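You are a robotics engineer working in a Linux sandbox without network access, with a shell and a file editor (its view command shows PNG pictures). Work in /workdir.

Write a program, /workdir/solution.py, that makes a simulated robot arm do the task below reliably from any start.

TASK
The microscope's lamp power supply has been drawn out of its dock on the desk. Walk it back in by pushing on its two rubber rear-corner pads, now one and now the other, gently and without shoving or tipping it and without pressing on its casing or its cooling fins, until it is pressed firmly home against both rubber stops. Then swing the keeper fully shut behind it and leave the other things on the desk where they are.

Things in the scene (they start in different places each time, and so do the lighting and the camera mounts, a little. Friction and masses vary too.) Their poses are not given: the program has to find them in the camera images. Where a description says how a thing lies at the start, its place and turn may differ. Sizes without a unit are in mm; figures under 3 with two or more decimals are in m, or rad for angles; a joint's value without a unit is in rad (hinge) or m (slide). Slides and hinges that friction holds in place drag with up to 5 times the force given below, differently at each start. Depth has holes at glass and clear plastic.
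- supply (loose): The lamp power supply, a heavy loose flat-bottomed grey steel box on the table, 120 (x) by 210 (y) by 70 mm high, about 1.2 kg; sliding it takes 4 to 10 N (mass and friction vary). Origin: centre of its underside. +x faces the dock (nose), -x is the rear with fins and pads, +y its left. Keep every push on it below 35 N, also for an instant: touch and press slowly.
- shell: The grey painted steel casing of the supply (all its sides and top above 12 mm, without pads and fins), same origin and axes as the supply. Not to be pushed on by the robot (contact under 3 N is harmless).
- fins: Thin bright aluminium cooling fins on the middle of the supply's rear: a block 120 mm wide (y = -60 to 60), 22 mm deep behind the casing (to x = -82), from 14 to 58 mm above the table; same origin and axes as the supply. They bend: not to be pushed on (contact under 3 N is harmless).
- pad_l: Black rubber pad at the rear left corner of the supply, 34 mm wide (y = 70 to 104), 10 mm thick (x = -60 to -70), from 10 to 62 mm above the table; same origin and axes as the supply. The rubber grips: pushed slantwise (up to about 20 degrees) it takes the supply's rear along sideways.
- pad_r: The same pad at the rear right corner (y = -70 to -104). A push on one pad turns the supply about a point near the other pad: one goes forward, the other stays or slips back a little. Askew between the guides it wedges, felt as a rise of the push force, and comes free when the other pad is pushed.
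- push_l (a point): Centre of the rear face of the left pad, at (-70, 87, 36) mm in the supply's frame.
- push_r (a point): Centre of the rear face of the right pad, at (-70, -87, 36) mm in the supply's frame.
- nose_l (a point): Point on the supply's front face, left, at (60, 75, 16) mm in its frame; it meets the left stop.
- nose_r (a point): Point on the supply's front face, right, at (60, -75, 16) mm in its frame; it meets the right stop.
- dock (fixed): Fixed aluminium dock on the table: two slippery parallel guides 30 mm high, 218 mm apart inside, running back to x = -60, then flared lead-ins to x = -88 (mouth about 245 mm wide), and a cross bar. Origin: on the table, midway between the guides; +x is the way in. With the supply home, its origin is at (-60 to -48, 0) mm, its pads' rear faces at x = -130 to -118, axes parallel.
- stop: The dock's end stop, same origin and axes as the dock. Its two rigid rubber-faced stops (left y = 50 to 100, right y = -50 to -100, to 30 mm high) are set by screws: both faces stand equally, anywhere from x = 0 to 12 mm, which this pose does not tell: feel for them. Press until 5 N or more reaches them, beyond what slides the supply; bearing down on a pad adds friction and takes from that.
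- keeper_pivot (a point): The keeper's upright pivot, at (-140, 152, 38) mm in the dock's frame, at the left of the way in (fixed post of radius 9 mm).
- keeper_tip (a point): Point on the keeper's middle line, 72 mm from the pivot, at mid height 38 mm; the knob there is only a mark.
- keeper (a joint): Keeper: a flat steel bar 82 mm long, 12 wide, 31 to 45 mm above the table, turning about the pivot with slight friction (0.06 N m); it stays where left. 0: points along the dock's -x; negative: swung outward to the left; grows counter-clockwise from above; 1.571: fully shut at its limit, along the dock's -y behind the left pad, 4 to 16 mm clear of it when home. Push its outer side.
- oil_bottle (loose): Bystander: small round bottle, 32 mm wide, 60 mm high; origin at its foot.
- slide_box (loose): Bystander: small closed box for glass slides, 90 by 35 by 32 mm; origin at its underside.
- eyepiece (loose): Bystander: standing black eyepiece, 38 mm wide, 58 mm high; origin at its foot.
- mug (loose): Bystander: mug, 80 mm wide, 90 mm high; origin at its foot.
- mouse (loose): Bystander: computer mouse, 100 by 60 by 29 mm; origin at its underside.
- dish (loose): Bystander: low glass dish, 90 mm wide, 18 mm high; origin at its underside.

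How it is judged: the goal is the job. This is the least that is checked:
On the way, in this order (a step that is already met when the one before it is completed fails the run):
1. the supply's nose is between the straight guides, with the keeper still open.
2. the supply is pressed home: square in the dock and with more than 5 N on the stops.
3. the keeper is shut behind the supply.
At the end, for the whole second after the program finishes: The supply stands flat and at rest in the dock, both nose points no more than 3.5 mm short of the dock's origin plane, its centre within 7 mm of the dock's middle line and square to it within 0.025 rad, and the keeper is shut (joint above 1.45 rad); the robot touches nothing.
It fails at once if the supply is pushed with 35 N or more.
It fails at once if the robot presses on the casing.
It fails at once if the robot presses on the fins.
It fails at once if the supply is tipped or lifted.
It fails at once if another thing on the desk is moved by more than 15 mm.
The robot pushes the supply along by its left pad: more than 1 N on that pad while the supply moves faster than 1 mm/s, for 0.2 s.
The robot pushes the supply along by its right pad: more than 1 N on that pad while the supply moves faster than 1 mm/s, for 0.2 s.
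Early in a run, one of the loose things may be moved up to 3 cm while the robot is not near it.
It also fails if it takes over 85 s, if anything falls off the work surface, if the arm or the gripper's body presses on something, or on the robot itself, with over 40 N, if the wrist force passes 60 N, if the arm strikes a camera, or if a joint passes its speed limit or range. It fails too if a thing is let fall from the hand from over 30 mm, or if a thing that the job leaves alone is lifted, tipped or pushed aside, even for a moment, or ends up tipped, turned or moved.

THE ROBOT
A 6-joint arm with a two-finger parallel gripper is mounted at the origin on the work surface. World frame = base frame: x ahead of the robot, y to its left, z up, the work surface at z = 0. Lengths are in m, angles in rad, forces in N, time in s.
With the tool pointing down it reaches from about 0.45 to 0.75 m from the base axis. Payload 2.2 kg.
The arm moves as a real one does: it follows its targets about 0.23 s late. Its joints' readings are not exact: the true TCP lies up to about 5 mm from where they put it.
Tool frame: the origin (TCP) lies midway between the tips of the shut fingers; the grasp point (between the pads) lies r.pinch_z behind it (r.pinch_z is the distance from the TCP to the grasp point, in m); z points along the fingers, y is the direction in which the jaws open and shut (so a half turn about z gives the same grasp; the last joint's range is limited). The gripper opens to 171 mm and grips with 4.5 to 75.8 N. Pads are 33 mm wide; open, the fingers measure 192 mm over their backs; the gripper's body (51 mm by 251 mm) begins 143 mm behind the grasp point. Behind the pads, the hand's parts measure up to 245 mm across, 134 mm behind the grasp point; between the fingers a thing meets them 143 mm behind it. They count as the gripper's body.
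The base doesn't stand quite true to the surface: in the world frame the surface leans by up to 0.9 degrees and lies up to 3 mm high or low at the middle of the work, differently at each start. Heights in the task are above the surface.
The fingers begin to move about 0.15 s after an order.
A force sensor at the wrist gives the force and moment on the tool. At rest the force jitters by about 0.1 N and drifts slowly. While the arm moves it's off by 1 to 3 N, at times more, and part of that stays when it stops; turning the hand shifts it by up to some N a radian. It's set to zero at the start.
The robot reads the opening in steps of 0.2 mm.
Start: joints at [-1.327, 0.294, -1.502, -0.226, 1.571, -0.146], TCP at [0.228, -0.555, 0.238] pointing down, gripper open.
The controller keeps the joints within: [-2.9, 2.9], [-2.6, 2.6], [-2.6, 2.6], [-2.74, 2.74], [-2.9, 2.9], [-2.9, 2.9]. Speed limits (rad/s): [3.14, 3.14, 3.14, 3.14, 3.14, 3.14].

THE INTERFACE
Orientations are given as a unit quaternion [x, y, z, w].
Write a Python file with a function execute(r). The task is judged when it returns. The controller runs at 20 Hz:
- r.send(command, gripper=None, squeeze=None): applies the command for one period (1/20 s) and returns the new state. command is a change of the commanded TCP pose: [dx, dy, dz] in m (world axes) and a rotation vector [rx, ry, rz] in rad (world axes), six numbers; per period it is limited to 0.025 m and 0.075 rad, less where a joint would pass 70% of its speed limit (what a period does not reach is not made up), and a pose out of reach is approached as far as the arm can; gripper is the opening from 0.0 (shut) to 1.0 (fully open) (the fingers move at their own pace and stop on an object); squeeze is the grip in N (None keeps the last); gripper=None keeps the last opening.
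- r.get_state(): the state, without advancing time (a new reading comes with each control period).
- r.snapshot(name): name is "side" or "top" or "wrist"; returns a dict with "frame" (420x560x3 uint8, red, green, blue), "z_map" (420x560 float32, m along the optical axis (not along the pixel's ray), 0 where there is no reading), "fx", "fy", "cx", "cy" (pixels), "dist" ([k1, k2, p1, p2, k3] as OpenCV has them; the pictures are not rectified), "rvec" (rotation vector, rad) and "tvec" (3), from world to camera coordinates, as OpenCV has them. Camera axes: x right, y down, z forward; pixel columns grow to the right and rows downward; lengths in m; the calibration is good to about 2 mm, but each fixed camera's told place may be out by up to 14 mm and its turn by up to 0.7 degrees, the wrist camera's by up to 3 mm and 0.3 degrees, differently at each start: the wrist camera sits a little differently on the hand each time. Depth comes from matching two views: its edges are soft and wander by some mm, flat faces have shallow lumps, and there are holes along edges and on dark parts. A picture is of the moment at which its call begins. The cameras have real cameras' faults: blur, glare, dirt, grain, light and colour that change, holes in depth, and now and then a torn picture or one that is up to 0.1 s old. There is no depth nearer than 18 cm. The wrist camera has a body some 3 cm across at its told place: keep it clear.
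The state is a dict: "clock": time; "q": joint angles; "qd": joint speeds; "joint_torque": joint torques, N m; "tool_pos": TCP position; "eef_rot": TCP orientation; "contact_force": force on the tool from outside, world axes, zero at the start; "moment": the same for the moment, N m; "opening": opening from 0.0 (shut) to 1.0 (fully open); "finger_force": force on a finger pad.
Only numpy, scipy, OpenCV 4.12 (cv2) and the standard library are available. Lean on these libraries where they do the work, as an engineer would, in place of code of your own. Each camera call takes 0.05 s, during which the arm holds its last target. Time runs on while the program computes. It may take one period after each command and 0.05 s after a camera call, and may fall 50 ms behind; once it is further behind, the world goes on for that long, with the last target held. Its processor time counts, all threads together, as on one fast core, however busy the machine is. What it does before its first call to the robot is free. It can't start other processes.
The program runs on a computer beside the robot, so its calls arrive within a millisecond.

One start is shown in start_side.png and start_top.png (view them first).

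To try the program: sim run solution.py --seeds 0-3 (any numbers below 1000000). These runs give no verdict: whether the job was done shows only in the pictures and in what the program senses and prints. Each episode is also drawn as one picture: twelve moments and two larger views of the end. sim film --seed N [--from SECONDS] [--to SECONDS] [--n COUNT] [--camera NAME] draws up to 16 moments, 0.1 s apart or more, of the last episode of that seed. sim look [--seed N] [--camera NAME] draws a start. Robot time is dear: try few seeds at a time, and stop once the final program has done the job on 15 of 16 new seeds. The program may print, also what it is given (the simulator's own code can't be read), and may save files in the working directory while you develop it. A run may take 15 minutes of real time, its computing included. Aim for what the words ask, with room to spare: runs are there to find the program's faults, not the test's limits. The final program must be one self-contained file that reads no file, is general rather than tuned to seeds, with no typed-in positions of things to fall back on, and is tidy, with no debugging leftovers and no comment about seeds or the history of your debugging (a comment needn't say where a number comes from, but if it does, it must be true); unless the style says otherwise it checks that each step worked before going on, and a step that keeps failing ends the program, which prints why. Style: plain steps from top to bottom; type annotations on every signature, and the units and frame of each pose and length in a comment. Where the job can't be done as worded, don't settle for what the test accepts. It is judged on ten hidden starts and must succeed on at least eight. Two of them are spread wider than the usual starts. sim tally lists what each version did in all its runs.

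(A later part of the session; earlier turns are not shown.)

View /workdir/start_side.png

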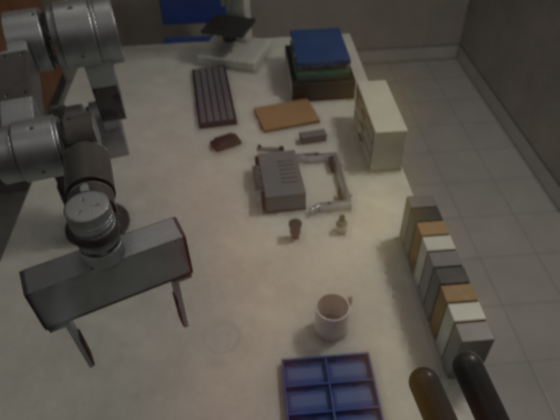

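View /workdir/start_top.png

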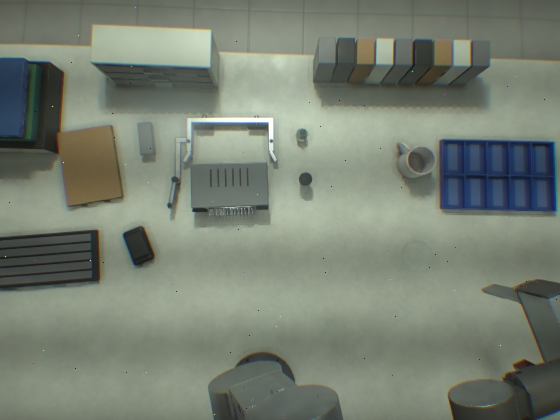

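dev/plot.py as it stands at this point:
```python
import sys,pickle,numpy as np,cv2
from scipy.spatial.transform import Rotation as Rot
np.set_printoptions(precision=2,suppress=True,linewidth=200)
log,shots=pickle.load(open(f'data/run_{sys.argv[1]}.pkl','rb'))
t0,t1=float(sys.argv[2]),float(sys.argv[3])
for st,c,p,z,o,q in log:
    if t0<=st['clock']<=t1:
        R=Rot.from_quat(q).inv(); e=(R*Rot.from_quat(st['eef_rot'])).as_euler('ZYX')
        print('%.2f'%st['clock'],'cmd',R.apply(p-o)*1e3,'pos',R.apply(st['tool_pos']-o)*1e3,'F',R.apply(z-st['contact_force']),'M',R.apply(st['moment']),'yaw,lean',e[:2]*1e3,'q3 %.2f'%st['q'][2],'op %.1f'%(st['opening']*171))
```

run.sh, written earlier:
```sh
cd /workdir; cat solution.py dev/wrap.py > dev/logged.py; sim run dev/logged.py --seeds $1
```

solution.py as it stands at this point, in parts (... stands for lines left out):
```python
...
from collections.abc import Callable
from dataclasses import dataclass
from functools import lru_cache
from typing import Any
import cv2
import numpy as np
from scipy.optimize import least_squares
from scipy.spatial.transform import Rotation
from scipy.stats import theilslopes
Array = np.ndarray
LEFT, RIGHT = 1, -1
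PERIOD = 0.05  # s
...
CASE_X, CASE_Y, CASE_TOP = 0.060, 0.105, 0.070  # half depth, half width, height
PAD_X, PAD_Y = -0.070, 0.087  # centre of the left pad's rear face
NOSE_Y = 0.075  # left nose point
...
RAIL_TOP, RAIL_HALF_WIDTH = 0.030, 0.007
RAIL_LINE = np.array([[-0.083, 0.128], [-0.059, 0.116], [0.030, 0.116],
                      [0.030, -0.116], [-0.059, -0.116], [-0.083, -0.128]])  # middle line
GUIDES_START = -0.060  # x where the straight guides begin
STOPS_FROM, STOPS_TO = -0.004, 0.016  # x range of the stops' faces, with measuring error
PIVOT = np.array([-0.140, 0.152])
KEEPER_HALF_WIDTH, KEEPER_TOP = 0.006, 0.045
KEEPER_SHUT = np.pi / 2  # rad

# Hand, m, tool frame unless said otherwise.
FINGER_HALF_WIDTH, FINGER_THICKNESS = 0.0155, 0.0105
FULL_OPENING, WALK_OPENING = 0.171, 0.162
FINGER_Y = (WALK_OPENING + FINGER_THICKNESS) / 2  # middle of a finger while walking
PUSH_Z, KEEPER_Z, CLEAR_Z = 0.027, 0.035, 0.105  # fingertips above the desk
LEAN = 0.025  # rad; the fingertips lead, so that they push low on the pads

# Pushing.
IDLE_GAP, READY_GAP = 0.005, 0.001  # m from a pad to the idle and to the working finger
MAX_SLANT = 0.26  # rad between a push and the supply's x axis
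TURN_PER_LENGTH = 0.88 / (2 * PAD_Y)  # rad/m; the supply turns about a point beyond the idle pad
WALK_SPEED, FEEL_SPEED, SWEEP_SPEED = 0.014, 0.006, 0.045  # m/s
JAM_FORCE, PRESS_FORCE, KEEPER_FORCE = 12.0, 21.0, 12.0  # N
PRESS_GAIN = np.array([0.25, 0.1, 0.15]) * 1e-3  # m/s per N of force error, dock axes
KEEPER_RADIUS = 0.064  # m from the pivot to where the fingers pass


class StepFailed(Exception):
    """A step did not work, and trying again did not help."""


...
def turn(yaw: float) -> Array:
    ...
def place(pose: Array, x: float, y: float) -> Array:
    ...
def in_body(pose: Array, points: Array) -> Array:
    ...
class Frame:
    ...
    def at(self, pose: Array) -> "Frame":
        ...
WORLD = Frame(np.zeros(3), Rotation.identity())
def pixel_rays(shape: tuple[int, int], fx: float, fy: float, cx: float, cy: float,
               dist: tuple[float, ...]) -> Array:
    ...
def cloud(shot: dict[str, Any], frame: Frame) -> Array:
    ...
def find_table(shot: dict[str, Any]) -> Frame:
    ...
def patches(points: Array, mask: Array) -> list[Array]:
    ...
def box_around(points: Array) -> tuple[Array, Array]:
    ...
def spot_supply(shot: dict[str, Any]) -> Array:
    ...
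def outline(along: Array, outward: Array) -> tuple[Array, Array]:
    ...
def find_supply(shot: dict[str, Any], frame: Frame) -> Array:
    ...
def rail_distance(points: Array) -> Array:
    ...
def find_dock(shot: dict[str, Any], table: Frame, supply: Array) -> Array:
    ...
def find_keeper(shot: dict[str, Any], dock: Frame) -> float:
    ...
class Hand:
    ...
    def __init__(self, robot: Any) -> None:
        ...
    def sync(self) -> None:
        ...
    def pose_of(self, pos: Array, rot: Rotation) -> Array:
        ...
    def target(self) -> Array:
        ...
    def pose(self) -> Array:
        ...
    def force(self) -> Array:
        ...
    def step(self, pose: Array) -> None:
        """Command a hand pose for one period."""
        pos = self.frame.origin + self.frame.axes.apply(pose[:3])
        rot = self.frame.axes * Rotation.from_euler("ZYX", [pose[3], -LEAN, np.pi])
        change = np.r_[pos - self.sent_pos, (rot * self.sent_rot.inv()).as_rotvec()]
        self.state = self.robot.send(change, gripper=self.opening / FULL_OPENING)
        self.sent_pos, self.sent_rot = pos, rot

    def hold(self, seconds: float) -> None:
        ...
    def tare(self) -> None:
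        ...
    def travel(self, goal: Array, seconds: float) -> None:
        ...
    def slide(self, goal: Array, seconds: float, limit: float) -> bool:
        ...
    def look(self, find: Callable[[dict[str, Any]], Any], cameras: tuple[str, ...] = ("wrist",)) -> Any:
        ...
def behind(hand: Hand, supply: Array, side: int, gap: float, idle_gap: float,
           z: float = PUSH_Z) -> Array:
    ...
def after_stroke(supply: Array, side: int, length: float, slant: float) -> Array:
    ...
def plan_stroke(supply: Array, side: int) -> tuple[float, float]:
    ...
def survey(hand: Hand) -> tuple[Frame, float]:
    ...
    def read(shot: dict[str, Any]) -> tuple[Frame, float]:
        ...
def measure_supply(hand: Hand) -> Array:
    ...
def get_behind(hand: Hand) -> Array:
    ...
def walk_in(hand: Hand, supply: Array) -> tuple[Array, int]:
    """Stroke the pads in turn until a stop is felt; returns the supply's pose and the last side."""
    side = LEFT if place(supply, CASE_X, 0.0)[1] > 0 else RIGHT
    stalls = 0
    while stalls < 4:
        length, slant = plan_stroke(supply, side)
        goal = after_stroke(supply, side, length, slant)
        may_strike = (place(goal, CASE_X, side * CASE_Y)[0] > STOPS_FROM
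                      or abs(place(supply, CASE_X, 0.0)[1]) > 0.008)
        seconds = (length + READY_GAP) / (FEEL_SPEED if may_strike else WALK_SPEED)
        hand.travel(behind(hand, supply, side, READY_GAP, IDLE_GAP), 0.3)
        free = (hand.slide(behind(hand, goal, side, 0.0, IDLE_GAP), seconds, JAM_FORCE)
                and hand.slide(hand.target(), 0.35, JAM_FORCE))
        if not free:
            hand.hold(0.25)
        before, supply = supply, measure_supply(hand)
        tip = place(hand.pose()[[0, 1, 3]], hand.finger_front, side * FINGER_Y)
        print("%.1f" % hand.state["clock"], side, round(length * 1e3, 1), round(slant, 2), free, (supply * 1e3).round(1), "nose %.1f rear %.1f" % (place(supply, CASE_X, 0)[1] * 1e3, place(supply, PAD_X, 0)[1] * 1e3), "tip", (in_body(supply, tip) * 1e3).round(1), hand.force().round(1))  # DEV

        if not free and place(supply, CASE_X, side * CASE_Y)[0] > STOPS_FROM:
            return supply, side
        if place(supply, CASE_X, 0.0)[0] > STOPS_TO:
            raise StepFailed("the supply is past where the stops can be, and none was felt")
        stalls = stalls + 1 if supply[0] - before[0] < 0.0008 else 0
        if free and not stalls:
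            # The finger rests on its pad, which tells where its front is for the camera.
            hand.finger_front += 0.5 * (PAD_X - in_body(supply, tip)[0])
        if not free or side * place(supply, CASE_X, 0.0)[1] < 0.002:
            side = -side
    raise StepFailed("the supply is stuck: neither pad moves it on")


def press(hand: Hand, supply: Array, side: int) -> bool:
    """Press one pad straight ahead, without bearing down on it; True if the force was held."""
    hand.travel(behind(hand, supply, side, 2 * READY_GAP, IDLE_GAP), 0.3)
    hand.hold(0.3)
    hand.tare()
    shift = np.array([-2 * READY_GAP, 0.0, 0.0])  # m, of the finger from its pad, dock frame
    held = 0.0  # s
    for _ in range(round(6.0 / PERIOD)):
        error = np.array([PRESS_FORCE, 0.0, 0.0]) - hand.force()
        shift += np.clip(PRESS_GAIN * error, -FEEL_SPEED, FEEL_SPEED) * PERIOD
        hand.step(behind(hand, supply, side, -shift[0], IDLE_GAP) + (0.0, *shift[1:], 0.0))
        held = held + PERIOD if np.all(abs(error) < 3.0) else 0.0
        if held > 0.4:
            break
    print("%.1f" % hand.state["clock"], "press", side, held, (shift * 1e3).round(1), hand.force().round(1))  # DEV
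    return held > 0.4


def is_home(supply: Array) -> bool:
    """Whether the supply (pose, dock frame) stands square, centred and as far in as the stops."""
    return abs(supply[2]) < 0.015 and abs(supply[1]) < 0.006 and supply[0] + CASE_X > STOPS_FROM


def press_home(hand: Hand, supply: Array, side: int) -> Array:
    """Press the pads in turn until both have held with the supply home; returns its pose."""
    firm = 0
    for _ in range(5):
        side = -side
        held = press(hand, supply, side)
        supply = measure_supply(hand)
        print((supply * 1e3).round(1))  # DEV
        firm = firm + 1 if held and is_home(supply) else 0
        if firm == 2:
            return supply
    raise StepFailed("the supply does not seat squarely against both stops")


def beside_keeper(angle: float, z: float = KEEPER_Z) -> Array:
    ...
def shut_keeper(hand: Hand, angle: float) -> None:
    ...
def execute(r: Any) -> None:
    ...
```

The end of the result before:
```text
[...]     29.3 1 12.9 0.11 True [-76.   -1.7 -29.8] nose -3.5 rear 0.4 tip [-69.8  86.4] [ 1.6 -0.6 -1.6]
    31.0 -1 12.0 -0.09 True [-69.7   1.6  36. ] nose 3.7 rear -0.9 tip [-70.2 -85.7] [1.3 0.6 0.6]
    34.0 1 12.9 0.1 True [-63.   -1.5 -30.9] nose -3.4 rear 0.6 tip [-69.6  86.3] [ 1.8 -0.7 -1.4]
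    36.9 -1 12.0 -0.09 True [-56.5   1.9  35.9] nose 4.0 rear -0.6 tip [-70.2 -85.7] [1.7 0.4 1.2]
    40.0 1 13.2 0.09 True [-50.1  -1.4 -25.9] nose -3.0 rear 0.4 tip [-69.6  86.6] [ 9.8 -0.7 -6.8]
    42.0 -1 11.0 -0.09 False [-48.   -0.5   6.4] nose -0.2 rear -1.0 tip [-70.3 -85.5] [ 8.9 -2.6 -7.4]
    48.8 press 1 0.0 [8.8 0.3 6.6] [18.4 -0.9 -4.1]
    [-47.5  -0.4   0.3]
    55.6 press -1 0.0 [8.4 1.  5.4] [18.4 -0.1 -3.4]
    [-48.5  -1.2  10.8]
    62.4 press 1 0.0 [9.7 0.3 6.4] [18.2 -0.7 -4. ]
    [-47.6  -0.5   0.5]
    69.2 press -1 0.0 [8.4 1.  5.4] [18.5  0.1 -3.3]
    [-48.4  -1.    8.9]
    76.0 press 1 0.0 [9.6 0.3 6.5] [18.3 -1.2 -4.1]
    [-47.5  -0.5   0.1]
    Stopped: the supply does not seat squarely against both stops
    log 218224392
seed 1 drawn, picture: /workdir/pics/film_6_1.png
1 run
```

```bash
cd /workdir; python3 dev/plot.py 218224392 42 50 | awk 'NR%3==0'; python3 dev/plot.py 218224392 13.7 17.7 | cut -c1-130
```

```text
42.17 cmd [-136.11   -0.72   26.92] pos [-135.32   -0.66   26.8 ] F [ 7.04 -1.77 -5.76] M [-0.03  1.81 -0.45] yaw,lean [ 25.63 -23.56] q3 -1.95 op 162.0
42.32 cmd [-136.83   -1.11   27.  ] pos [-134.83   -0.09   26.91] F [-0.61  0.55 -0.93] M [-0.05  0.04  0.11] yaw,lean [ 16.78 -25.73] q3 -1.95 op 162.0
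42.47 cmd [-136.83   -1.11   27.  ] pos [-135.84    0.29   26.6 ] F [-0.13  0.21  0.17] M [0.03 0.01 0.09] yaw,lean [  0.35 -25.33] q3 -1.96 op 162.0
42.62 cmd [-136.83   -1.11   27.  ] pos [-136.2    -0.34   26.93] F [ 0.01 -0.05  0.03] M [ 0.04 -0.01  0.11] yaw,lean [ -6.98 -25.46] q3 -1.96 op 162.0
42.77 cmd [-136.83   -1.11   27.  ] pos [-136.44   -0.59   26.94] F [-0.11  0.06  0.12] M [0.03 0.01 0.11] yaw,lean [ -9.34 -25.21] q3 -1.96 op 162.0
42.92 cmd [-136.44   -1.12   26.99] pos [-136.52   -0.71   26.95] F [0.26 0.15 0.23] M [ 0.05 -0.01  0.11] yaw,lean [-10.51 -25.1 ] q3 -1.96 op 162.0
43.07 cmd [-136.05   -1.12   26.99] pos [-136.54   -0.77   26.95] F [0.18 0.45 0.18] M [ 0.05 -0.01  0.1 ] yaw,lean [-13.67 -25.03] q3 -1.96 op 162.0
43.22 cmd [-135.66   -1.12   26.98] pos [-136.1    -1.03   27.31] F [ 0.46 -0.09 -0.04] M [0.05 0.01 0.11] yaw,lean [-18.04 -25.79] q3 -1.96 op 162.0
43.37 cmd [-135.28   -1.11   26.99] pos [-135.6    -1.28   27.39] F [ 1.02  0.19 -1.23] M [0.14 0.28 0.21] yaw,lean [-22.23 -25.82] q3 -1.96 op 162.0
43.52 cmd [-134.91   -1.11   27.02] pos [-135.3    -0.99   27.1 ] F [ 1.91 -0.09 -1.52] M [0.26 0.42 0.26] yaw,lean [-26.31 -25.26] q3 -1.95 op 162.0
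43.67 cmd [-134.59   -1.11   27.1 ] pos [-135.21   -0.93   27.02] F [ 8.01 -0.44 -7.97] M [0.91 2.05 0.81] yaw,lean [-27.96 -24.47] q3 -1.95 op 162.0
43.82 cmd [-134.38   -1.1    27.32] pos [-135.26   -0.91   27.01] F [ 12.38  -0.68 -12.11] M [1.39 3.19 1.22] yaw,lean [-29.48 -23.65] q3 -1.95 op 162.0
43.97 cmd [-134.24   -1.09   27.61] pos [-135.35   -0.88   27.  ] F [ 15.51  -0.9  -15.37] M [1.7  3.97 1.49] yaw,lean [-30.93 -22.87] q3 -1.95 op 162.0
44.12 cmd [-134.15   -1.07   27.97] pos [-135.42   -0.86   26.99] F [ 17.59  -0.8  -17.32] M [1.9  4.47 1.68] yaw,lean [-32.06 -22.18] q3 -1.95 op 162.0
44.27 cmd [-134.09   -1.06   28.38] pos [-135.48   -0.84   26.98] F [ 18.95  -0.85 -18.83] M [2.01 4.75 1.76] yaw,lean [-32.91 -21.59] q3 -1.95 op 162.0
44.42 cmd [-134.04   -1.05   28.79] pos [-135.65   -0.81   27.02] F [ 16.96  -0.9  -16.19] M [1.76 4.36 1.61] yaw,lean [-34.56 -20.84] q3 -1.95 op 162.0
44.57 cmd [-133.95   -1.04   29.13] pos [-135.85   -0.77   27.06] F [ 14.36  -0.52 -13.19] M [1.42 3.82 1.42] yaw,lean [-36.33 -20.04] q3 -1.95 op 162.0
44.72 cmd [-133.82   -1.03   29.4 ] pos [-136.01   -0.74   27.11] F [ 13.37  -0.5  -10.29] M [1.19 3.48 1.31] yaw,lean [-37.96 -19.3 ] q3 -1.95 op 162.0
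44.87 cmd [-133.67   -1.02   29.62] pos [-136.15   -0.71   27.15] F [12.78 -0.31 -9.24] M [1.11 3.39 1.26] yaw,lean [-39.46 -18.58] q3 -1.95 op 162.0
45.02 cmd [-133.52   -1.02   29.82] pos [-136.28   -0.69   27.17] F [13.02 -0.36 -9.2 ] M [1.08 3.5  1.3 ] yaw,lean [-40.85 -17.87] q3 -1.95 op 162.0
45.17 cmd [-133.37   -1.01   30.03] pos [-136.39   -0.65   27.19] F [13.77 -0.64 -9.34] M [1.12 3.69 1.36] yaw,lean [-42.18 -17.21] q3 -1.95 op 162.0
45.32 cmd [-133.25   -1.     30.24] pos [-136.5    -0.63   27.21] F [14.63 -0.52 -9.3 ] M [1.15 3.87 1.4 ] yaw,lean [-43.48 -16.55] q3 -1.95 op 162.0
45.47 cmd [-133.13   -0.99   30.46] pos [-136.62   -0.61   27.22] F [15.1  -0.73 -9.57] M [1.15 4.01 1.47] yaw,lean [-44.78 -15.91] q3 -1.95 op 162.0
45.62 cmd [-133.02   -0.98   30.66] pos [-136.73   -0.58   27.24] F [15.4  -0.59 -9.04] M [1.14 4.09 1.5 ] yaw,lean [-46.01 -15.29] q3 -1.95 op 162.0
45.77 cmd [-132.92   -0.97   30.86] pos [-136.84   -0.56   27.27] F [15.78 -0.59 -8.66] M [1.1  4.17 1.51] yaw,lean [-47.22 -14.71] q3 -1.95 op 162.0
45.92 cmd [-132.82   -0.97   31.06] pos [-136.94   -0.54   27.29] F [15.77 -0.83 -8.58] M [1.08 4.21 1.51] yaw,lean [-48.38 -14.14] q3 -1.95 op 162.0
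46.07 cmd [-132.72   -0.96   31.24] pos [-137.05   -0.52   27.31] F [16.05 -0.59 -7.96] M [1.06 4.24 1.53] yaw,lean [-49.48 -13.59] q3 -1.95 op 162.0
46.22 cmd [-132.62   -0.95   31.42] pos [-137.15   -0.49   27.33] F [15.99 -0.97 -7.6 ] M [1.03 4.29 1.56] yaw,lean [-50.55 -13.06] q3 -1.95 op 162.0
46.37 cmd [-132.53   -0.93   31.58] pos [-137.24   -0.47   27.35] F [16.   -0.76 -6.96] M [1.   4.34 1.57] yaw,lean [-51.57 -12.56] q3 -1.95 op 162.0
46.52 cmd [-132.44   -0.92   31.75] pos [-137.33   -0.45   27.36] F [16.4  -0.74 -7.23] M [0.98 4.42 1.58] yaw,lean [-52.54 -12.07] q3 -1.95 op 162.0
46.67 cmd [-132.36   -0.91   31.9 ] pos [-137.42   -0.44   27.38] F [16.71 -0.87 -6.7 ] M [0.97 4.46 1.6 ] yaw,lean [-53.49 -11.61] q3 -1.95 op 162.0
46.82 cmd [-132.27   -0.9    32.05] pos [-137.5    -0.42   27.4 ] F [16.69 -0.56 -6.53] M [0.95 4.51 1.62] yaw,lean [-54.41 -11.17] q3 -1.95 op 162.0
46.97 cmd [-132.19   -0.89   32.2 ] pos [-137.58   -0.4    27.41] F [17.09 -0.54 -6.4 ] M [0.93 4.55 1.62] yaw,lean [-55.27 -10.74] q3 -1.95 op 162.0
47.12 cmd [-132.12   -0.88   32.33] pos [-137.66   -0.39   27.42] F [17.08 -0.86 -6.13] M [0.92 4.6  1.64] yaw,lean [-56.13 -10.31] q3 -1.95 op 162.0
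47.27 cmd [-132.05   -0.86   32.47] pos [-137.73   -0.37   27.44] F [17.33 -0.66 -5.73] M [0.89 4.63 1.66] yaw,lean [-56.92  -9.92] q3 -1.95 op 162.0
47.42 cmd [-131.98   -0.85   32.6 ] pos [-137.81   -0.35   27.45] F [17.24 -0.55 -5.69] M [0.88 4.66 1.67] yaw,lean [-57.71  -9.53] q3 -1.95 op 162.0
47.57 cmd [-131.91   -0.84   32.72] pos [-137.88   -0.34   27.47] F [17.42 -0.69 -5.31] M [0.85 4.71 1.68] yaw,lean [-58.47  -9.16] q3 -1.94 op 162.0
47.72 cmd [-131.84   -0.83   32.84] pos [-137.94   -0.32   27.48] F [17.4  -0.66 -5.1 ] M [0.83 4.75 1.69] yaw,lean [-59.2  -8.8] q3 -1.94 op 162.0
47.87 cmd [-131.77   -0.82   32.96] pos [-138.01   -0.31   27.49] F [17.87 -0.83 -5.06] M [0.84 4.8  1.71] yaw,lean [-59.92  -8.44] q3 -1.94 op 162.0
48.02 cmd [-131.71   -0.81   33.07] pos [-138.08   -0.29   27.5 ] F [17.67 -0.82 -4.71] M [0.81 4.84 1.72] yaw,lean [-60.6  -8.1] q3 -1.94 op 162.0
48.17 cmd [-131.66   -0.8    33.17] pos [-138.13   -0.28   27.51] F [18.09 -0.7  -4.83] M [0.8  4.87 1.74] yaw,lean [-61.24  -7.78] q3 -1.94 op 162.0
48.32 cmd [-131.6    -0.79   33.28] pos [-138.19   -0.26   27.52] F [17.98 -0.68 -4.42] M [0.79 4.9  1.75] yaw,lean [-61.85  -7.48] q3 -1.94 op 162.0
48.47 cmd [-131.54   -0.78   33.38] pos [-138.25   -0.25   27.53] F [18.19 -0.76 -4.59] M [0.77 4.93 1.76] yaw,lean [-62.47  -7.17] q3 -1.94 op 162.0
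48.62 cmd [-131.49   -0.77   33.48] pos [-138.3    -0.24   27.55] F [18.41 -0.65 -3.92] M [0.75 4.97 1.77] yaw,lean [-63.06  -6.89] q3 -1.94 op 162.0
48.77 cmd [-131.45   -0.76   33.57] pos [-138.35   -0.23   27.56] F [18.37 -0.86 -4.09] M [0.73 4.99 1.78] yaw,lean [-63.63  -6.62] q3 -1.94 op 162.0
48.97 cmd [-133.91   -0.6    30.28] pos [-138.35   -0.23   27.58] F [17.01 -0.52 -2.01] M [0.54 4.58 1.62] yaw,lean [-63.46  -6.51] q3 -1.94 op 162.0
49.12 cmd [-136.37   -0.44   27.  ] pos [-136.41   -0.62   28.48] F [3.71 1.11 4.39] M [-0.38  1.34  0.49] yaw,lean [-40.37 -14.37] q3 -1.95 op 162.0
49.27 cmd [-136.37   -0.44   27.  ] pos [-133.98   -0.     29.15] F [-0.29  0.11 -0.56] M [ 0.06 -0.04  0.13] yaw,lean [ -4.2  -26.55] q3 -1.95 op 162.0
49.42 cmd [-136.37   -0.44   27.  ] pos [-135.58    0.03   27.52] F [0.04 0.23 0.42] M [ 0.04 -0.01  0.11] yaw,lean [ 11.74 -25.06] q3 -1.96 op 162.0
49.57 cmd [-136.37   -0.44   27.  ] pos [-135.76   -0.15   27.34] F [-0.04  0.03 -0.06] M [ 0.04 -0.01  0.12] yaw,lean [ 16.44 -25.5 ] q3 -1.96 op 162.0
49.72 cmd [-135.98   -0.44   27.  ] pos [-135.96   -0.15   27.14] F [-0.19 -0.02 -0.26] M [ 0.04 -0.01  0.11] yaw,lean [ 18.18 -25.24] q3 -1.96 op 162.0
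49.87 cmd [-135.58   -0.44   27.  ] pos [-136.09   -0.06   26.83] F [-0.13 -0.27 -0.4 ] M [ 0.04 -0.01  0.11] yaw,lean [ 21.24 -24.79] q3 -1.96 op 162.0
13.77 cmd [-226.47   -2.32   27.  ] pos [-226.25   -2.01   26.94] F [1.3  0.06 0.45] M [-0.13  0.39 -0.02] yaw,lean [ 77.06 -24.94
13.82 cmd [-226.66   -2.24   27.  ] pos [-226.23   -2.01   26.94] F [1.31 0.05 0.6 ] M [-0.12  0.4  -0.  ] yaw,lean [ 77.14 -24.96
13.87 cmd [-226.91   -2.14   27.  ] pos [-226.22   -2.01   26.94] F [0.98 0.02 0.61] M [-0.13  0.36 -0.01] yaw,lean [ 76.99 -24.97
13.92 cmd [-227.16   -2.04   27.  ] pos [-226.03   -1.89   27.02] F [ 0.75 -0.11  0.26] M [-0.08  0.16  0.07] yaw,lean [ 74.3  -25
13.97 cmd [-227.35   -1.96   27.  ] pos [-225.73   -1.61   27.16] F [ 0.19 -0.7   0.23] M [ 0.04 -0.02  0.13] yaw,lean [ 69.64 -26
14.02 cmd [-227.43   -1.92   27.  ] pos [-225.68   -1.53   27.18] F [-0.07 -0.08  0.52] M [ 0.04 -0.02  0.12] yaw,lean [ 62.85 -26
14.07 cmd [-227.06   -1.78   27.  ] pos [-225.83   -1.48   27.1 ] F [ 0.11  0.08 -0.3 ] M [ 0.03 -0.02  0.11] yaw,lean [ 55.23 -26
14.12 cmd [-226.68   -1.64   27.  ] pos [-226.15   -1.33   26.92] F [-0.3  -0.14  0.21] M [ 0.03 -0.    0.11] yaw,lean [ 48.38 -25
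14.17 cmd [-226.31   -1.49   27.  ] pos [-226.57   -1.24   26.66] F [-0.25 -0.09 -0.62] M [0.04 0.01 0.12] yaw,lean [ 42.23 -25.1 
14.22 cmd [-225.94   -1.35   27.  ] pos [-226.69   -1.16   26.6 ] F [ 0.15 -0.08  0.31] M [0.04 0.02 0.11] yaw,lean [ 36.86 -24.75
14.27 cmd [-225.57   -1.2    27.  ] pos [-226.54   -1.12   26.71] F [-0.1   0.03 -0.17] M [ 0.03 -0.01  0.12] yaw,lean [ 32.1  -24
14.32 cmd [-225.19   -1.06   27.  ] pos [-226.52   -0.97   26.7 ] F [ 0.15 -0.25  0.01] M [0.04 0.01 0.13] yaw,lean [ 27.75 -24.73
14.37 cmd [-224.82   -0.91   27.  ] pos [-226.66   -0.91   26.63] F [ 2.33 -0.07 -1.56] M [0.21 0.53 0.3 ] yaw,lean [ 24.49 -24.07
14.42 cmd [-224.45   -0.77   27.  ] pos [-226.34   -0.65   26.72] F [ 1.68 -0.84  0.73] M [0.18 0.41 0.25] yaw,lean [ 20.56 -24.3 
14.47 cmd [-224.08   -0.62   27.  ] pos [-225.96   -0.5    26.8 ] F [ 1.51 -1.67  1.53] M [0.15 0.41 0.24] yaw,lean [ 16.75 -24.46
14.52 cmd [-223.7    -0.48   27.  ] pos [-225.5    -0.44   26.86] F [ 1.52 -1.24  1.28] M [0.16 0.4  0.25] yaw,lean [ 13.06 -24.59
14.57 cmd [-223.33   -0.33   27.  ] pos [-225.03   -0.36   26.88] F [ 1.69 -1.09  1.41] M [0.16 0.4  0.24] yaw,lean [  9.41 -24.7 
14.62 cmd [-222.96   -0.19   27.  ] pos [-224.59   -0.27   26.9 ] F [ 1.14 -1.16  1.31] M [0.17 0.4  0.23] yaw,lean [  5.8  -24.77
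14.67 cmd [-222.59   -0.04   27.  ] pos [-224.18   -0.17   26.89] F [ 0.96 -0.79  1.1 ] M [0.17 0.4  0.23] yaw,lean [  2.24 -24.78
14.72 cmd [-222.22    0.1    27.  ] pos [-223.76   -0.07   26.9 ] F [ 1.43 -0.73  1.05] M [0.17 0.38 0.22] yaw,lean [ -1.3  -24.82
14.77 cmd [-221.84    0.24   27.  ] pos [-223.36    0.03   26.9 ] F [ 0.85 -0.92  1.27] M [0.16 0.39 0.23] yaw,lean [ -4.83 -24.84
14.82 cmd [-221.47    0.39   27.  ] pos [-222.97    0.15   26.91] F [ 1.28 -0.44  1.38] M [0.15 0.39 0.25] yaw,lean [ -8.35 -24.85
14.87 cmd [-221.1     0.53   27.  ] pos [-222.59    0.27   26.91] F [ 1.44 -0.56  1.01] M [0.15 0.38 0.23] yaw,lean [-11.85 -24.85
14.92 cmd [-220.73    0.68   27.  ] pos [-222.21    0.39   26.91] F [ 1.17 -0.9   1.29] M [0.15 0.38 0.25] yaw,lean [-15.34 -24.86
14.97 cmd [-220.35    0.82   27.  ] pos [-221.82    0.52   26.92] F [ 1.38 -0.55  1.11] M [0.13 0.39 0.24] yaw,lean [-18.81 -24.87
15.02 cmd [-219.98    0.97   27.  ] pos [-221.44    0.65   26.92] F [1.36 0.05 1.14] M [0.13 0.38 0.24] yaw,lean [-22.29 -24.88] q
15.07 cmd [-219.61    1.11   27.  ] pos [-221.07    0.79   26.92] F [ 1.16 -0.64  0.93] M [0.12 0.38 0.22] yaw,lean [-25.75 -24.89
15.12 cmd [-219.24    1.26   27.  ] pos [-220.69    0.93   26.93] F [ 1.55 -0.61  1.36] M [0.12 0.38 0.24] yaw,lean [-29.21 -24.9 
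15.17 cmd [-218.86    1.4    27.  ] pos [-220.31    1.07   26.93] F [ 1.41 -0.38  1.39] M [0.13 0.38 0.24] yaw,lean [-32.67 -24.9 
15.22 cmd [-218.49    1.55   27.  ] pos [-219.93    1.22   26.93] F [ 1.49 -0.6   1.74] M [0.12 0.39 0.24] yaw,lean [-36.11 -24.9 
15.27 cmd [-218.12    1.69   27.  ] pos [-219.56    1.36   26.93] F [ 1.27 -0.93  1.25] M [0.13 0.38 0.24] yaw,lean [-39.56 -24.91
15.32 cmd [-217.75    1.84   27.  ] pos [-219.18    1.51   26.93] F [ 0.97 -0.85  1.84] M [0.11 0.38 0.24] yaw,lean [-43.02 -24.92
15.37 cmd [-217.37    1.98   27.  ] pos [-218.81    1.65   26.93] F [0.96 0.14 1.24] M [0.13 0.37 0.25] yaw,lean [-46.47 -24.92] q
15.42 cmd [-217.      2.12   27.  ] pos [-218.43    1.8    26.93] F [ 0.86 -0.12  1.  ] M [0.11 0.37 0.24] yaw,lean [-49.91 -24.93
15.47 cmd [-217.      2.12   27.  ] pos [-218.06    1.95   26.93] F [ 1.16 -0.2   1.29] M [0.12 0.38 0.24] yaw,lean [-53.36 -24.92
15.52 cmd [-217.      2.12   27.  ] pos [-217.68    2.09   26.94] F [ 0.89 -0.63  1.17] M [0.11 0.38 0.23] yaw,lean [-56.64 -24.96
15.57 cmd [-217.      2.12   27.  ] pos [-217.34    2.19   26.97] F [ 1.14 -0.39  1.47] M [0.12 0.36 0.23] yaw,lean [-59.22 -25.06
15.62 cmd [-217.      2.12   27.  ] pos [-217.12    2.27   26.98] F [ 1.01 -0.28  1.3 ] M [0.12 0.36 0.22] yaw,lean [-61.08 -25.1 
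15.67 cmd [-217.      2.12   27.  ] pos [-217.      2.33   26.97] F [ 1.34 -0.33  1.47] M [0.14 0.36 0.24] yaw,lean [-62.38 -25.07
15.72 cmd [-217.      2.12   27.  ] pos [-216.92    2.37   26.97] F [ 0.89 -0.37  1.35] M [0.12 0.37 0.22] yaw,lean [-63.27 -25.06
15.77 cmd [-217.      2.12   27.  ] pos [-216.88    2.4    26.97] F [ 0.92 -0.48  1.28] M [0.15 0.38 0.24] yaw,lean [-63.87 -25.04
15.87 cmd [-217.07    2.09   27.  ] pos [-216.82    2.42   26.97] F [ 1.22 -0.13  1.23] M [0.15 0.38 0.24] yaw,lean [-64.53 -25.03
15.92 cmd [-217.23    2.     27.  ] pos [-216.81    2.42   26.97] F [ 0.99 -0.54  1.05] M [0.14 0.37 0.23] yaw,lean [-64.58 -25.01
15.97 cmd [-217.44    1.88   27.  ] pos [-216.81    2.42   26.97] F [ 1.1  -0.44  1.15] M [0.12 0.33 0.19] yaw,lean [-64.4  -25.04
16.02 cmd [-217.65    1.76   27.  ] pos [-216.59    2.29   27.16] F [0.26 0.25 0.58] M [0.06 0.12 0.14] yaw,lean [-61.32 -25.63] q
16.07 cmd [-217.81    1.67   27.  ] pos [-216.28    2.18   27.42] F [0.13 0.49 0.34] M [ 0.03 -0.02  0.1 ] yaw,lean [-55.67 -26.41
16.12 cmd [-217.87    1.63   27.  ] pos [-216.41    2.26   27.3 ] F [0.34 0.32 0.56] M [ 0.08 -0.02  0.12] yaw,lean [-47.8  -26.11
16.17 cmd [-217.5     1.49   27.  ] pos [-216.56    2.15   27.21] F [ 0.05 -0.52  0.17] M [0.06 0.   0.11] yaw,lean [-39.62 -25.84
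16.22 cmd [-217.14    1.35   27.  ] pos [-216.46    1.83   27.36] F [0.29 0.41 0.15] M [ 0.03 -0.01  0.12] yaw,lean [-32.32 -26.23
16.27 cmd [-216.77    1.21   27.  ] pos [-216.53    1.73   27.33] F [-0.18 -0.38  0.06] M [ 0.05 -0.02  0.1 ] yaw,lean [-26.01 -26
16.32 cmd [-216.4     1.07   27.  ] pos [-216.77    1.77   27.13] F [-0.31 -0.54 -0.11] M [0.04 0.05 0.11] yaw,lean [-20.6  -25.59
16.37 cmd [-216.03    0.93   27.  ] pos [-217.07    1.65   26.99] F [ 1.58 -0.48 -1.36] M [ 0.06  0.39 -0.  ] yaw,lean [-16.42 -24
16.42 cmd [-215.67    0.78   27.  ] pos [-217.28    1.5    26.87] F [ 1.7  -0.33 -1.13] M [-0.08  0.45 -0.05] yaw,lean [-12.16 -24
16.47 cmd [-215.3     0.64   27.  ] pos [-217.15    1.28   26.92] F [1.49 0.34 0.1 ] M [-0.13  0.45 -0.03] yaw,lean [ -8.19 -23.91
16.52 cmd [-214.93    0.5    27.  ] pos [-216.85    1.08   26.93] F [2.02 0.62 0.22] M [-0.15  0.47 -0.03] yaw,lean [ -4.35 -23.85
16.57 cmd [-214.56    0.36   27.  ] pos [-216.41    0.93   26.96] F [1.86 0.57 0.36] M [-0.16  0.44 -0.05] yaw,lean [ -0.64 -24.05
16.62 cmd [-214.2     0.22   27.  ] pos [-215.94    0.8    26.97] F [ 1.1   0.54 -0.  ] M [-0.18  0.43 -0.05] yaw,lean [  3.02 -24
16.67 cmd [-213.83    0.08   27.  ] pos [-215.49    0.67   26.98] F [1.47 0.86 0.01] M [-0.18  0.44 -0.04] yaw,lean [  6.58 -24.45
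16.72 cmd [-213.46   -0.06   27.  ] pos [-215.07    0.54   26.98] F [ 1.55  0.25 -0.13] M [-0.17  0.45 -0.04] yaw,lean [ 10.07 -24
16.77 cmd [-213.09   -0.2    27.  ] pos [-214.67    0.39   26.98] F [ 1.65  0.67 -0.27] M [-0.18  0.44 -0.04] yaw,lean [ 13.52 -24
16.82 cmd [-212.73   -0.34   27.  ] pos [-214.27    0.24   26.99] F [ 1.84  0.27 -0.15] M [-0.19  0.42 -0.04] yaw,lean [ 16.94 -24
16.87 cmd [-212.36   -0.48   27.  ] pos [-213.88    0.09   26.99] F [ 1.37  0.6  -0.01] M [-0.2   0.45 -0.05] yaw,lean [ 20.35 -24
16.92 cmd [-211.99   -0.62   27.  ] pos [-213.5    -0.06   26.99] F [ 1.21  0.61 -0.59] M [-0.21  0.44 -0.04] yaw,lean [ 23.74 -24
16.97 cmd [-211.62   -0.77   27.  ] pos [-213.11   -0.21   26.99] F [ 1.67  0.81 -0.93] M [-0.21  0.44 -0.04] yaw,lean [ 27.14 -24
17.02 cmd [-211.25   -0.91   27.  ] pos [-212.75   -0.36   26.99] F [ 1.43  0.37 -0.41] M [-0.21  0.43 -0.04] yaw,lean [ 30.51 -24
17.07 cmd [-210.89   -1.05   27.  ] pos [-212.38   -0.52   26.99] F [ 2.07  0.4  -0.14] M [-0.22  0.44 -0.05] yaw,lean [ 33.88 -24
17.12 cmd [-210.52   -1.19   27.  ] pos [-212.01   -0.67   26.99] F [ 1.52  0.52 -0.26] M [-0.24  0.45 -0.04] yaw,lean [ 37.32 -24
17.17 cmd [-210.15   -1.33   27.  ] pos [-211.64   -0.79   26.99] F [ 1.59  0.53 -0.36] M [-0.26  0.44 -0.04] yaw,lean [ 40.8  -24
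17.22 cmd [-209.78   -1.47   27.  ] pos [-211.25   -0.89   26.99] F [ 1.69  0.45 -0.17] M [-0.27  0.46 -0.04] yaw,lean [ 44.31 -24
17.27 cmd [-209.78   -1.47   27.  ] pos [-210.87   -0.98   26.99] F [ 1.7   0.88 -0.14] M [-0.27  0.45 -0.05] yaw,lean [ 47.8  -24
17.32 cmd [-209.78   -1.47   27.  ] pos [-210.48   -1.06   26.99] F [ 1.48  0.74 -0.28] M [-0.29  0.44 -0.03] yaw,lean [ 51.18 -24
17.37 cmd [-209.78   -1.47   27.  ] pos [-210.14   -1.12   27.  ] F [1.43 0.98 0.06] M [-0.27  0.41 -0.04] yaw,lean [ 53.84 -25.05
17.42 cmd [-209.78   -1.47   27.  ] pos [-209.93   -1.18   26.99] F [ 1.73  0.45 -0.33] M [-0.29  0.43 -0.06] yaw,lean [ 55.74 -25
17.47 cmd [-209.78   -1.47   27.  ] pos [-209.8    -1.21   26.99] F [ 1.53  0.52 -0.52] M [-0.29  0.43 -0.05] yaw,lean [ 57.08 -25
17.52 cmd [-209.78   -1.47   27.  ] pos [-209.73   -1.23   26.99] F [ 1.41  0.58 -0.53] M [-0.3   0.44 -0.05] yaw,lean [ 57.98 -25
17.57 cmd [-209.78   -1.47   27.  ] pos [-209.68   -1.23   26.99] F [ 1.66  0.59 -0.75] M [-0.32  0.43 -0.06] yaw,lean [ 58.57 -24
17.67 cmd [-209.84   -1.46   27.  ] pos [-209.63   -1.24   26.99] F [ 1.76  0.55 -0.62] M [-0.33  0.44 -0.07] yaw,lean [ 59.2  -24
```

```bash
cd /workdir; python3 - <<'E'
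s=open('solution.py').read()
i=s.index('def press(');j=s.index('def is_home')
s=s[:i]+'''def press(hand: Hand, supply: Array, side: int) -> bool:
    """Press one pad straight ahead without bearing down on it, and let go; True if the force held."""
    def pose_at(shift: Array) -> Array:
        """Hand pose with the finger's target shifted (m, dock frame) from the pad's face."""
        return behind(hand, supply, side, -shift[0], IDLE_GAP) + (0.0, shift[1], shift[2], 0.0)

    shift = np.array([-2 * READY_GAP, 0.0, 0.0])
    hand.travel(pose_at(shift), 0.3)
    hand.hold(0.25)
    hand.tare()
    held = 0  # periods
    for _ in range(round(6.0 / PERIOD)):
        force = hand.force()
        error = np.array([PRESS_FORCE, 0.0, 0.0]) - force
        held = held + 1 if np.all(abs(error) < (2.0, 3.0, 3.0)) else 0
        if held * PERIOD >= PRESS_TIME or np.linalg.norm(force) > PRESS_FORCE + 6.0:
            break
        velocity = PRESS_RATE * ARM_COMPLIANCE @ error
        if force[0] < SLIDING_FORCE:
            velocity = np.array([FEEL_SPEED, 0.0, 0.0])
        shift += velocity / max(1.0, abs(velocity).max() / (1.5 * FEEL_SPEED)) * PERIOD
        hand.step(pose_at(shift))
    print("%.1f" % hand.state["clock"], "press", side, held, (shift * 1e3).round(1), hand.force().round(1))  # DEV

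    # Unbend the arm the way it was bent, so that the finger does not drag the pad upward.
    shift -= (1.2 * shift[2], 0.0, shift[2])
    hand.travel(pose_at(shift), 0.4)
    hand.travel(pose_at(shift - (0.004, 0.0, 0.0)), 0.2)
    hand.hold(0.3)
    return held * PERIOD >= PRESS_TIME


'''+s[j:]
s=s.replace('''PRESS_GAIN = np.array([0.25, 0.1, 0.15]) * 1e-3  # m/s per N of force error, dock axes
''','''SLIDING_FORCE = 6.0  # N; a push on one pad takes less than this while the supply slides
PRESS_RATE, PRESS_TIME = 1.5, 0.3  # 1/s at which force errors are removed; s to hold the force
ARM_COMPLIANCE = 1e-3 * np.array([[0.46, 0.0, 0.33],  # m/N at a fingertip, dock axes
                                  [0.0, 0.10, 0.0],
                                  [0.33, 0.0, 0.31]])
''')
s=s.replace('''LEAN = 0.025  # rad; the fingertips lead, so that they push low on the pads
''','''# The fingertips lead, so that they push low on the pads, except near the base, where the
# elbow would reach its limit: the lean (rad) at two distances (m) from the base axis.
LEAN_RADII, LEANS = (0.38, 0.47), (-0.055, 0.055)
''')
s=s.replace('''        rot = self.frame.axes * Rotation.from_euler("ZYX", [pose[3], -LEAN, np.pi])
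''','''        lean = np.interp(np.hypot(*pos[:2]), LEAN_RADII, LEANS)
        rot = self.frame.axes * Rotation.from_euler("ZYX", [pose[3], -lean, np.pi])
''')
s=s.replace('''hand.slide(behind(hand, goal, side, 0.0, IDLE_GAP), seconds''','''hand.slide(behind(hand, goal, side, 0.0, IDLE_GAP, PUSH_Z - 0.0005), seconds''')
open('solution.py','w').write(s)
E
bash dev/run.sh 2
```

```text
seed 2: ran (50.87 s, 0.17 s of it while the program computed)
  peaks (forces smoothed over 0.04 s; joint_speed as a share of its limit): {'wrist_N': 31.92, 'joint_speed': 0.3}
  printed:
    [ 0.66917953 -0.03371962 -0.00538222] [ 0.00521091  0.00325828 -0.13096891] -0.4811055403051901
    [-0.16076634  0.00511352 -0.12455753]
    9.8 -1 18.0 -0.26 True [-153.5    6.3  -24.2] nose 4.9 rear 8.0 tip [-68.7 -85.7] [ 2.2  0.1 -1.3]
    11.4 1 11.3 -0.2 True [-147.     1.2  -68.9] nose -2.9 rear 6.0 tip [-69.7  86. ] [ 1.9 -1.6 -0.9]
    13.5 -1 18.0 -0.26 True [-138.9    3.3   30.9] nose 5.2 rear 1.1 tip [-69.6 -86.1] [ 2.4  0.2 -2.2]
    15.3 1 15.0 0.02 True [-130.7   -1.1  -45.8] nose -3.9 rear 2.1 tip [-70.   86.1] [ 2.6 -1.5 -2.1]
    17.2 -1 14.6 -0.14 True [-123.3    1.8   33. ] nose 3.8 rear -0.5 tip [-69.8 -85.4] [ 2.8  0.7 -1.8]
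    18.9 1 12.6 0.09 True [-116.6   -1.3  -34.1] nose -3.3 rear 1.1 tip [-70.2  86. ] [ 2.6 -1.2 -2.2]
    20.5 -1 12.3 -0.11 True [-110.1    1.7   32.2] nose 3.7 rear -0.5 tip [-69.9 -85.6] [ 2.4  0.4 -1.9]
    22.2 1 12.4 0.09 True [-103.6   -1.3  -32.4] nose -3.2 rear 1.0 tip [-70.   86.4] [ 2.9 -1.2 -0.9]
    23.9 -1 12.0 -0.11 True [-97.2   1.7  31.3] nose 3.5 rear -0.5 tip [-69.9 -85.7] [ 2.4  0.7 -2.1]
    25.5 1 12.2 0.09 True [-90.9  -1.3 -32. ] nose -3.3 rear 0.9 tip [-69.9  86.4] [ 2.9 -1.1 -0.7]
    27.2 -1 12.0 -0.1 True [-84.5   1.7  32.3] nose 3.6 rear -0.6 tip [-70.  -85.7] [ 2.5  0.6 -2.1]
    28.9 1 12.4 0.09 True [-77.8  -1.3 -33.1] nose -3.3 rear 1.0 tip [-70.2  86.4] [ 2.8 -1.4  0. ]
    30.5 -1 12.2 -0.11 True [-71.5   1.7  32.2] nose 3.6 rear -0.5 tip [-69.9 -85.6] [ 2.7  0.4 -1.8]
    33.5 1 12.4 0.09 True [-64.8  -1.3 -33.6] nose -3.3 rear 1.0 tip [-70.2  86.4] [ 3.2 -1.4 -1.6]
    36.1 -1 12.2 -0.11 False [-60.4   0.9  12. ] nose 1.6 rear 0.0 tip [-69.5 -85.9] [ 12.2  -2.6 -10.9]
    38.2 press 1 0 [ 7.  -0.   2.3] [ 21.    3.3 -21.1]
    [-59.4   0.6  -1.5]
    40.8 press -1 0 [4.4 0.1 1.9] [ 18.5  -3.7 -19.4]
    [-59.3   0.5  -1.4]
    43.4 press 1 0 [ 4.1 -0.1  1.9] [ 20.4   4.4 -20.4]
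    [-59.3   0.7  -2.7]
    46.0 press -1 0 [4.4 0.1 1.9] [ 18.5  -4.1 -19.4]
    [-59.3   0.5   0.5]
    48.5 press 1 0 [ 4.1 -0.1  1.9] [ 18.8   4.  -20. ]
    [-59.4   0.7  -1.5]
    Stopped: the supply does not seat squarely against both stops
    log 218382772
seed 2 drawn, picture: /workdir/pics/film_7_2.png
1 run
```

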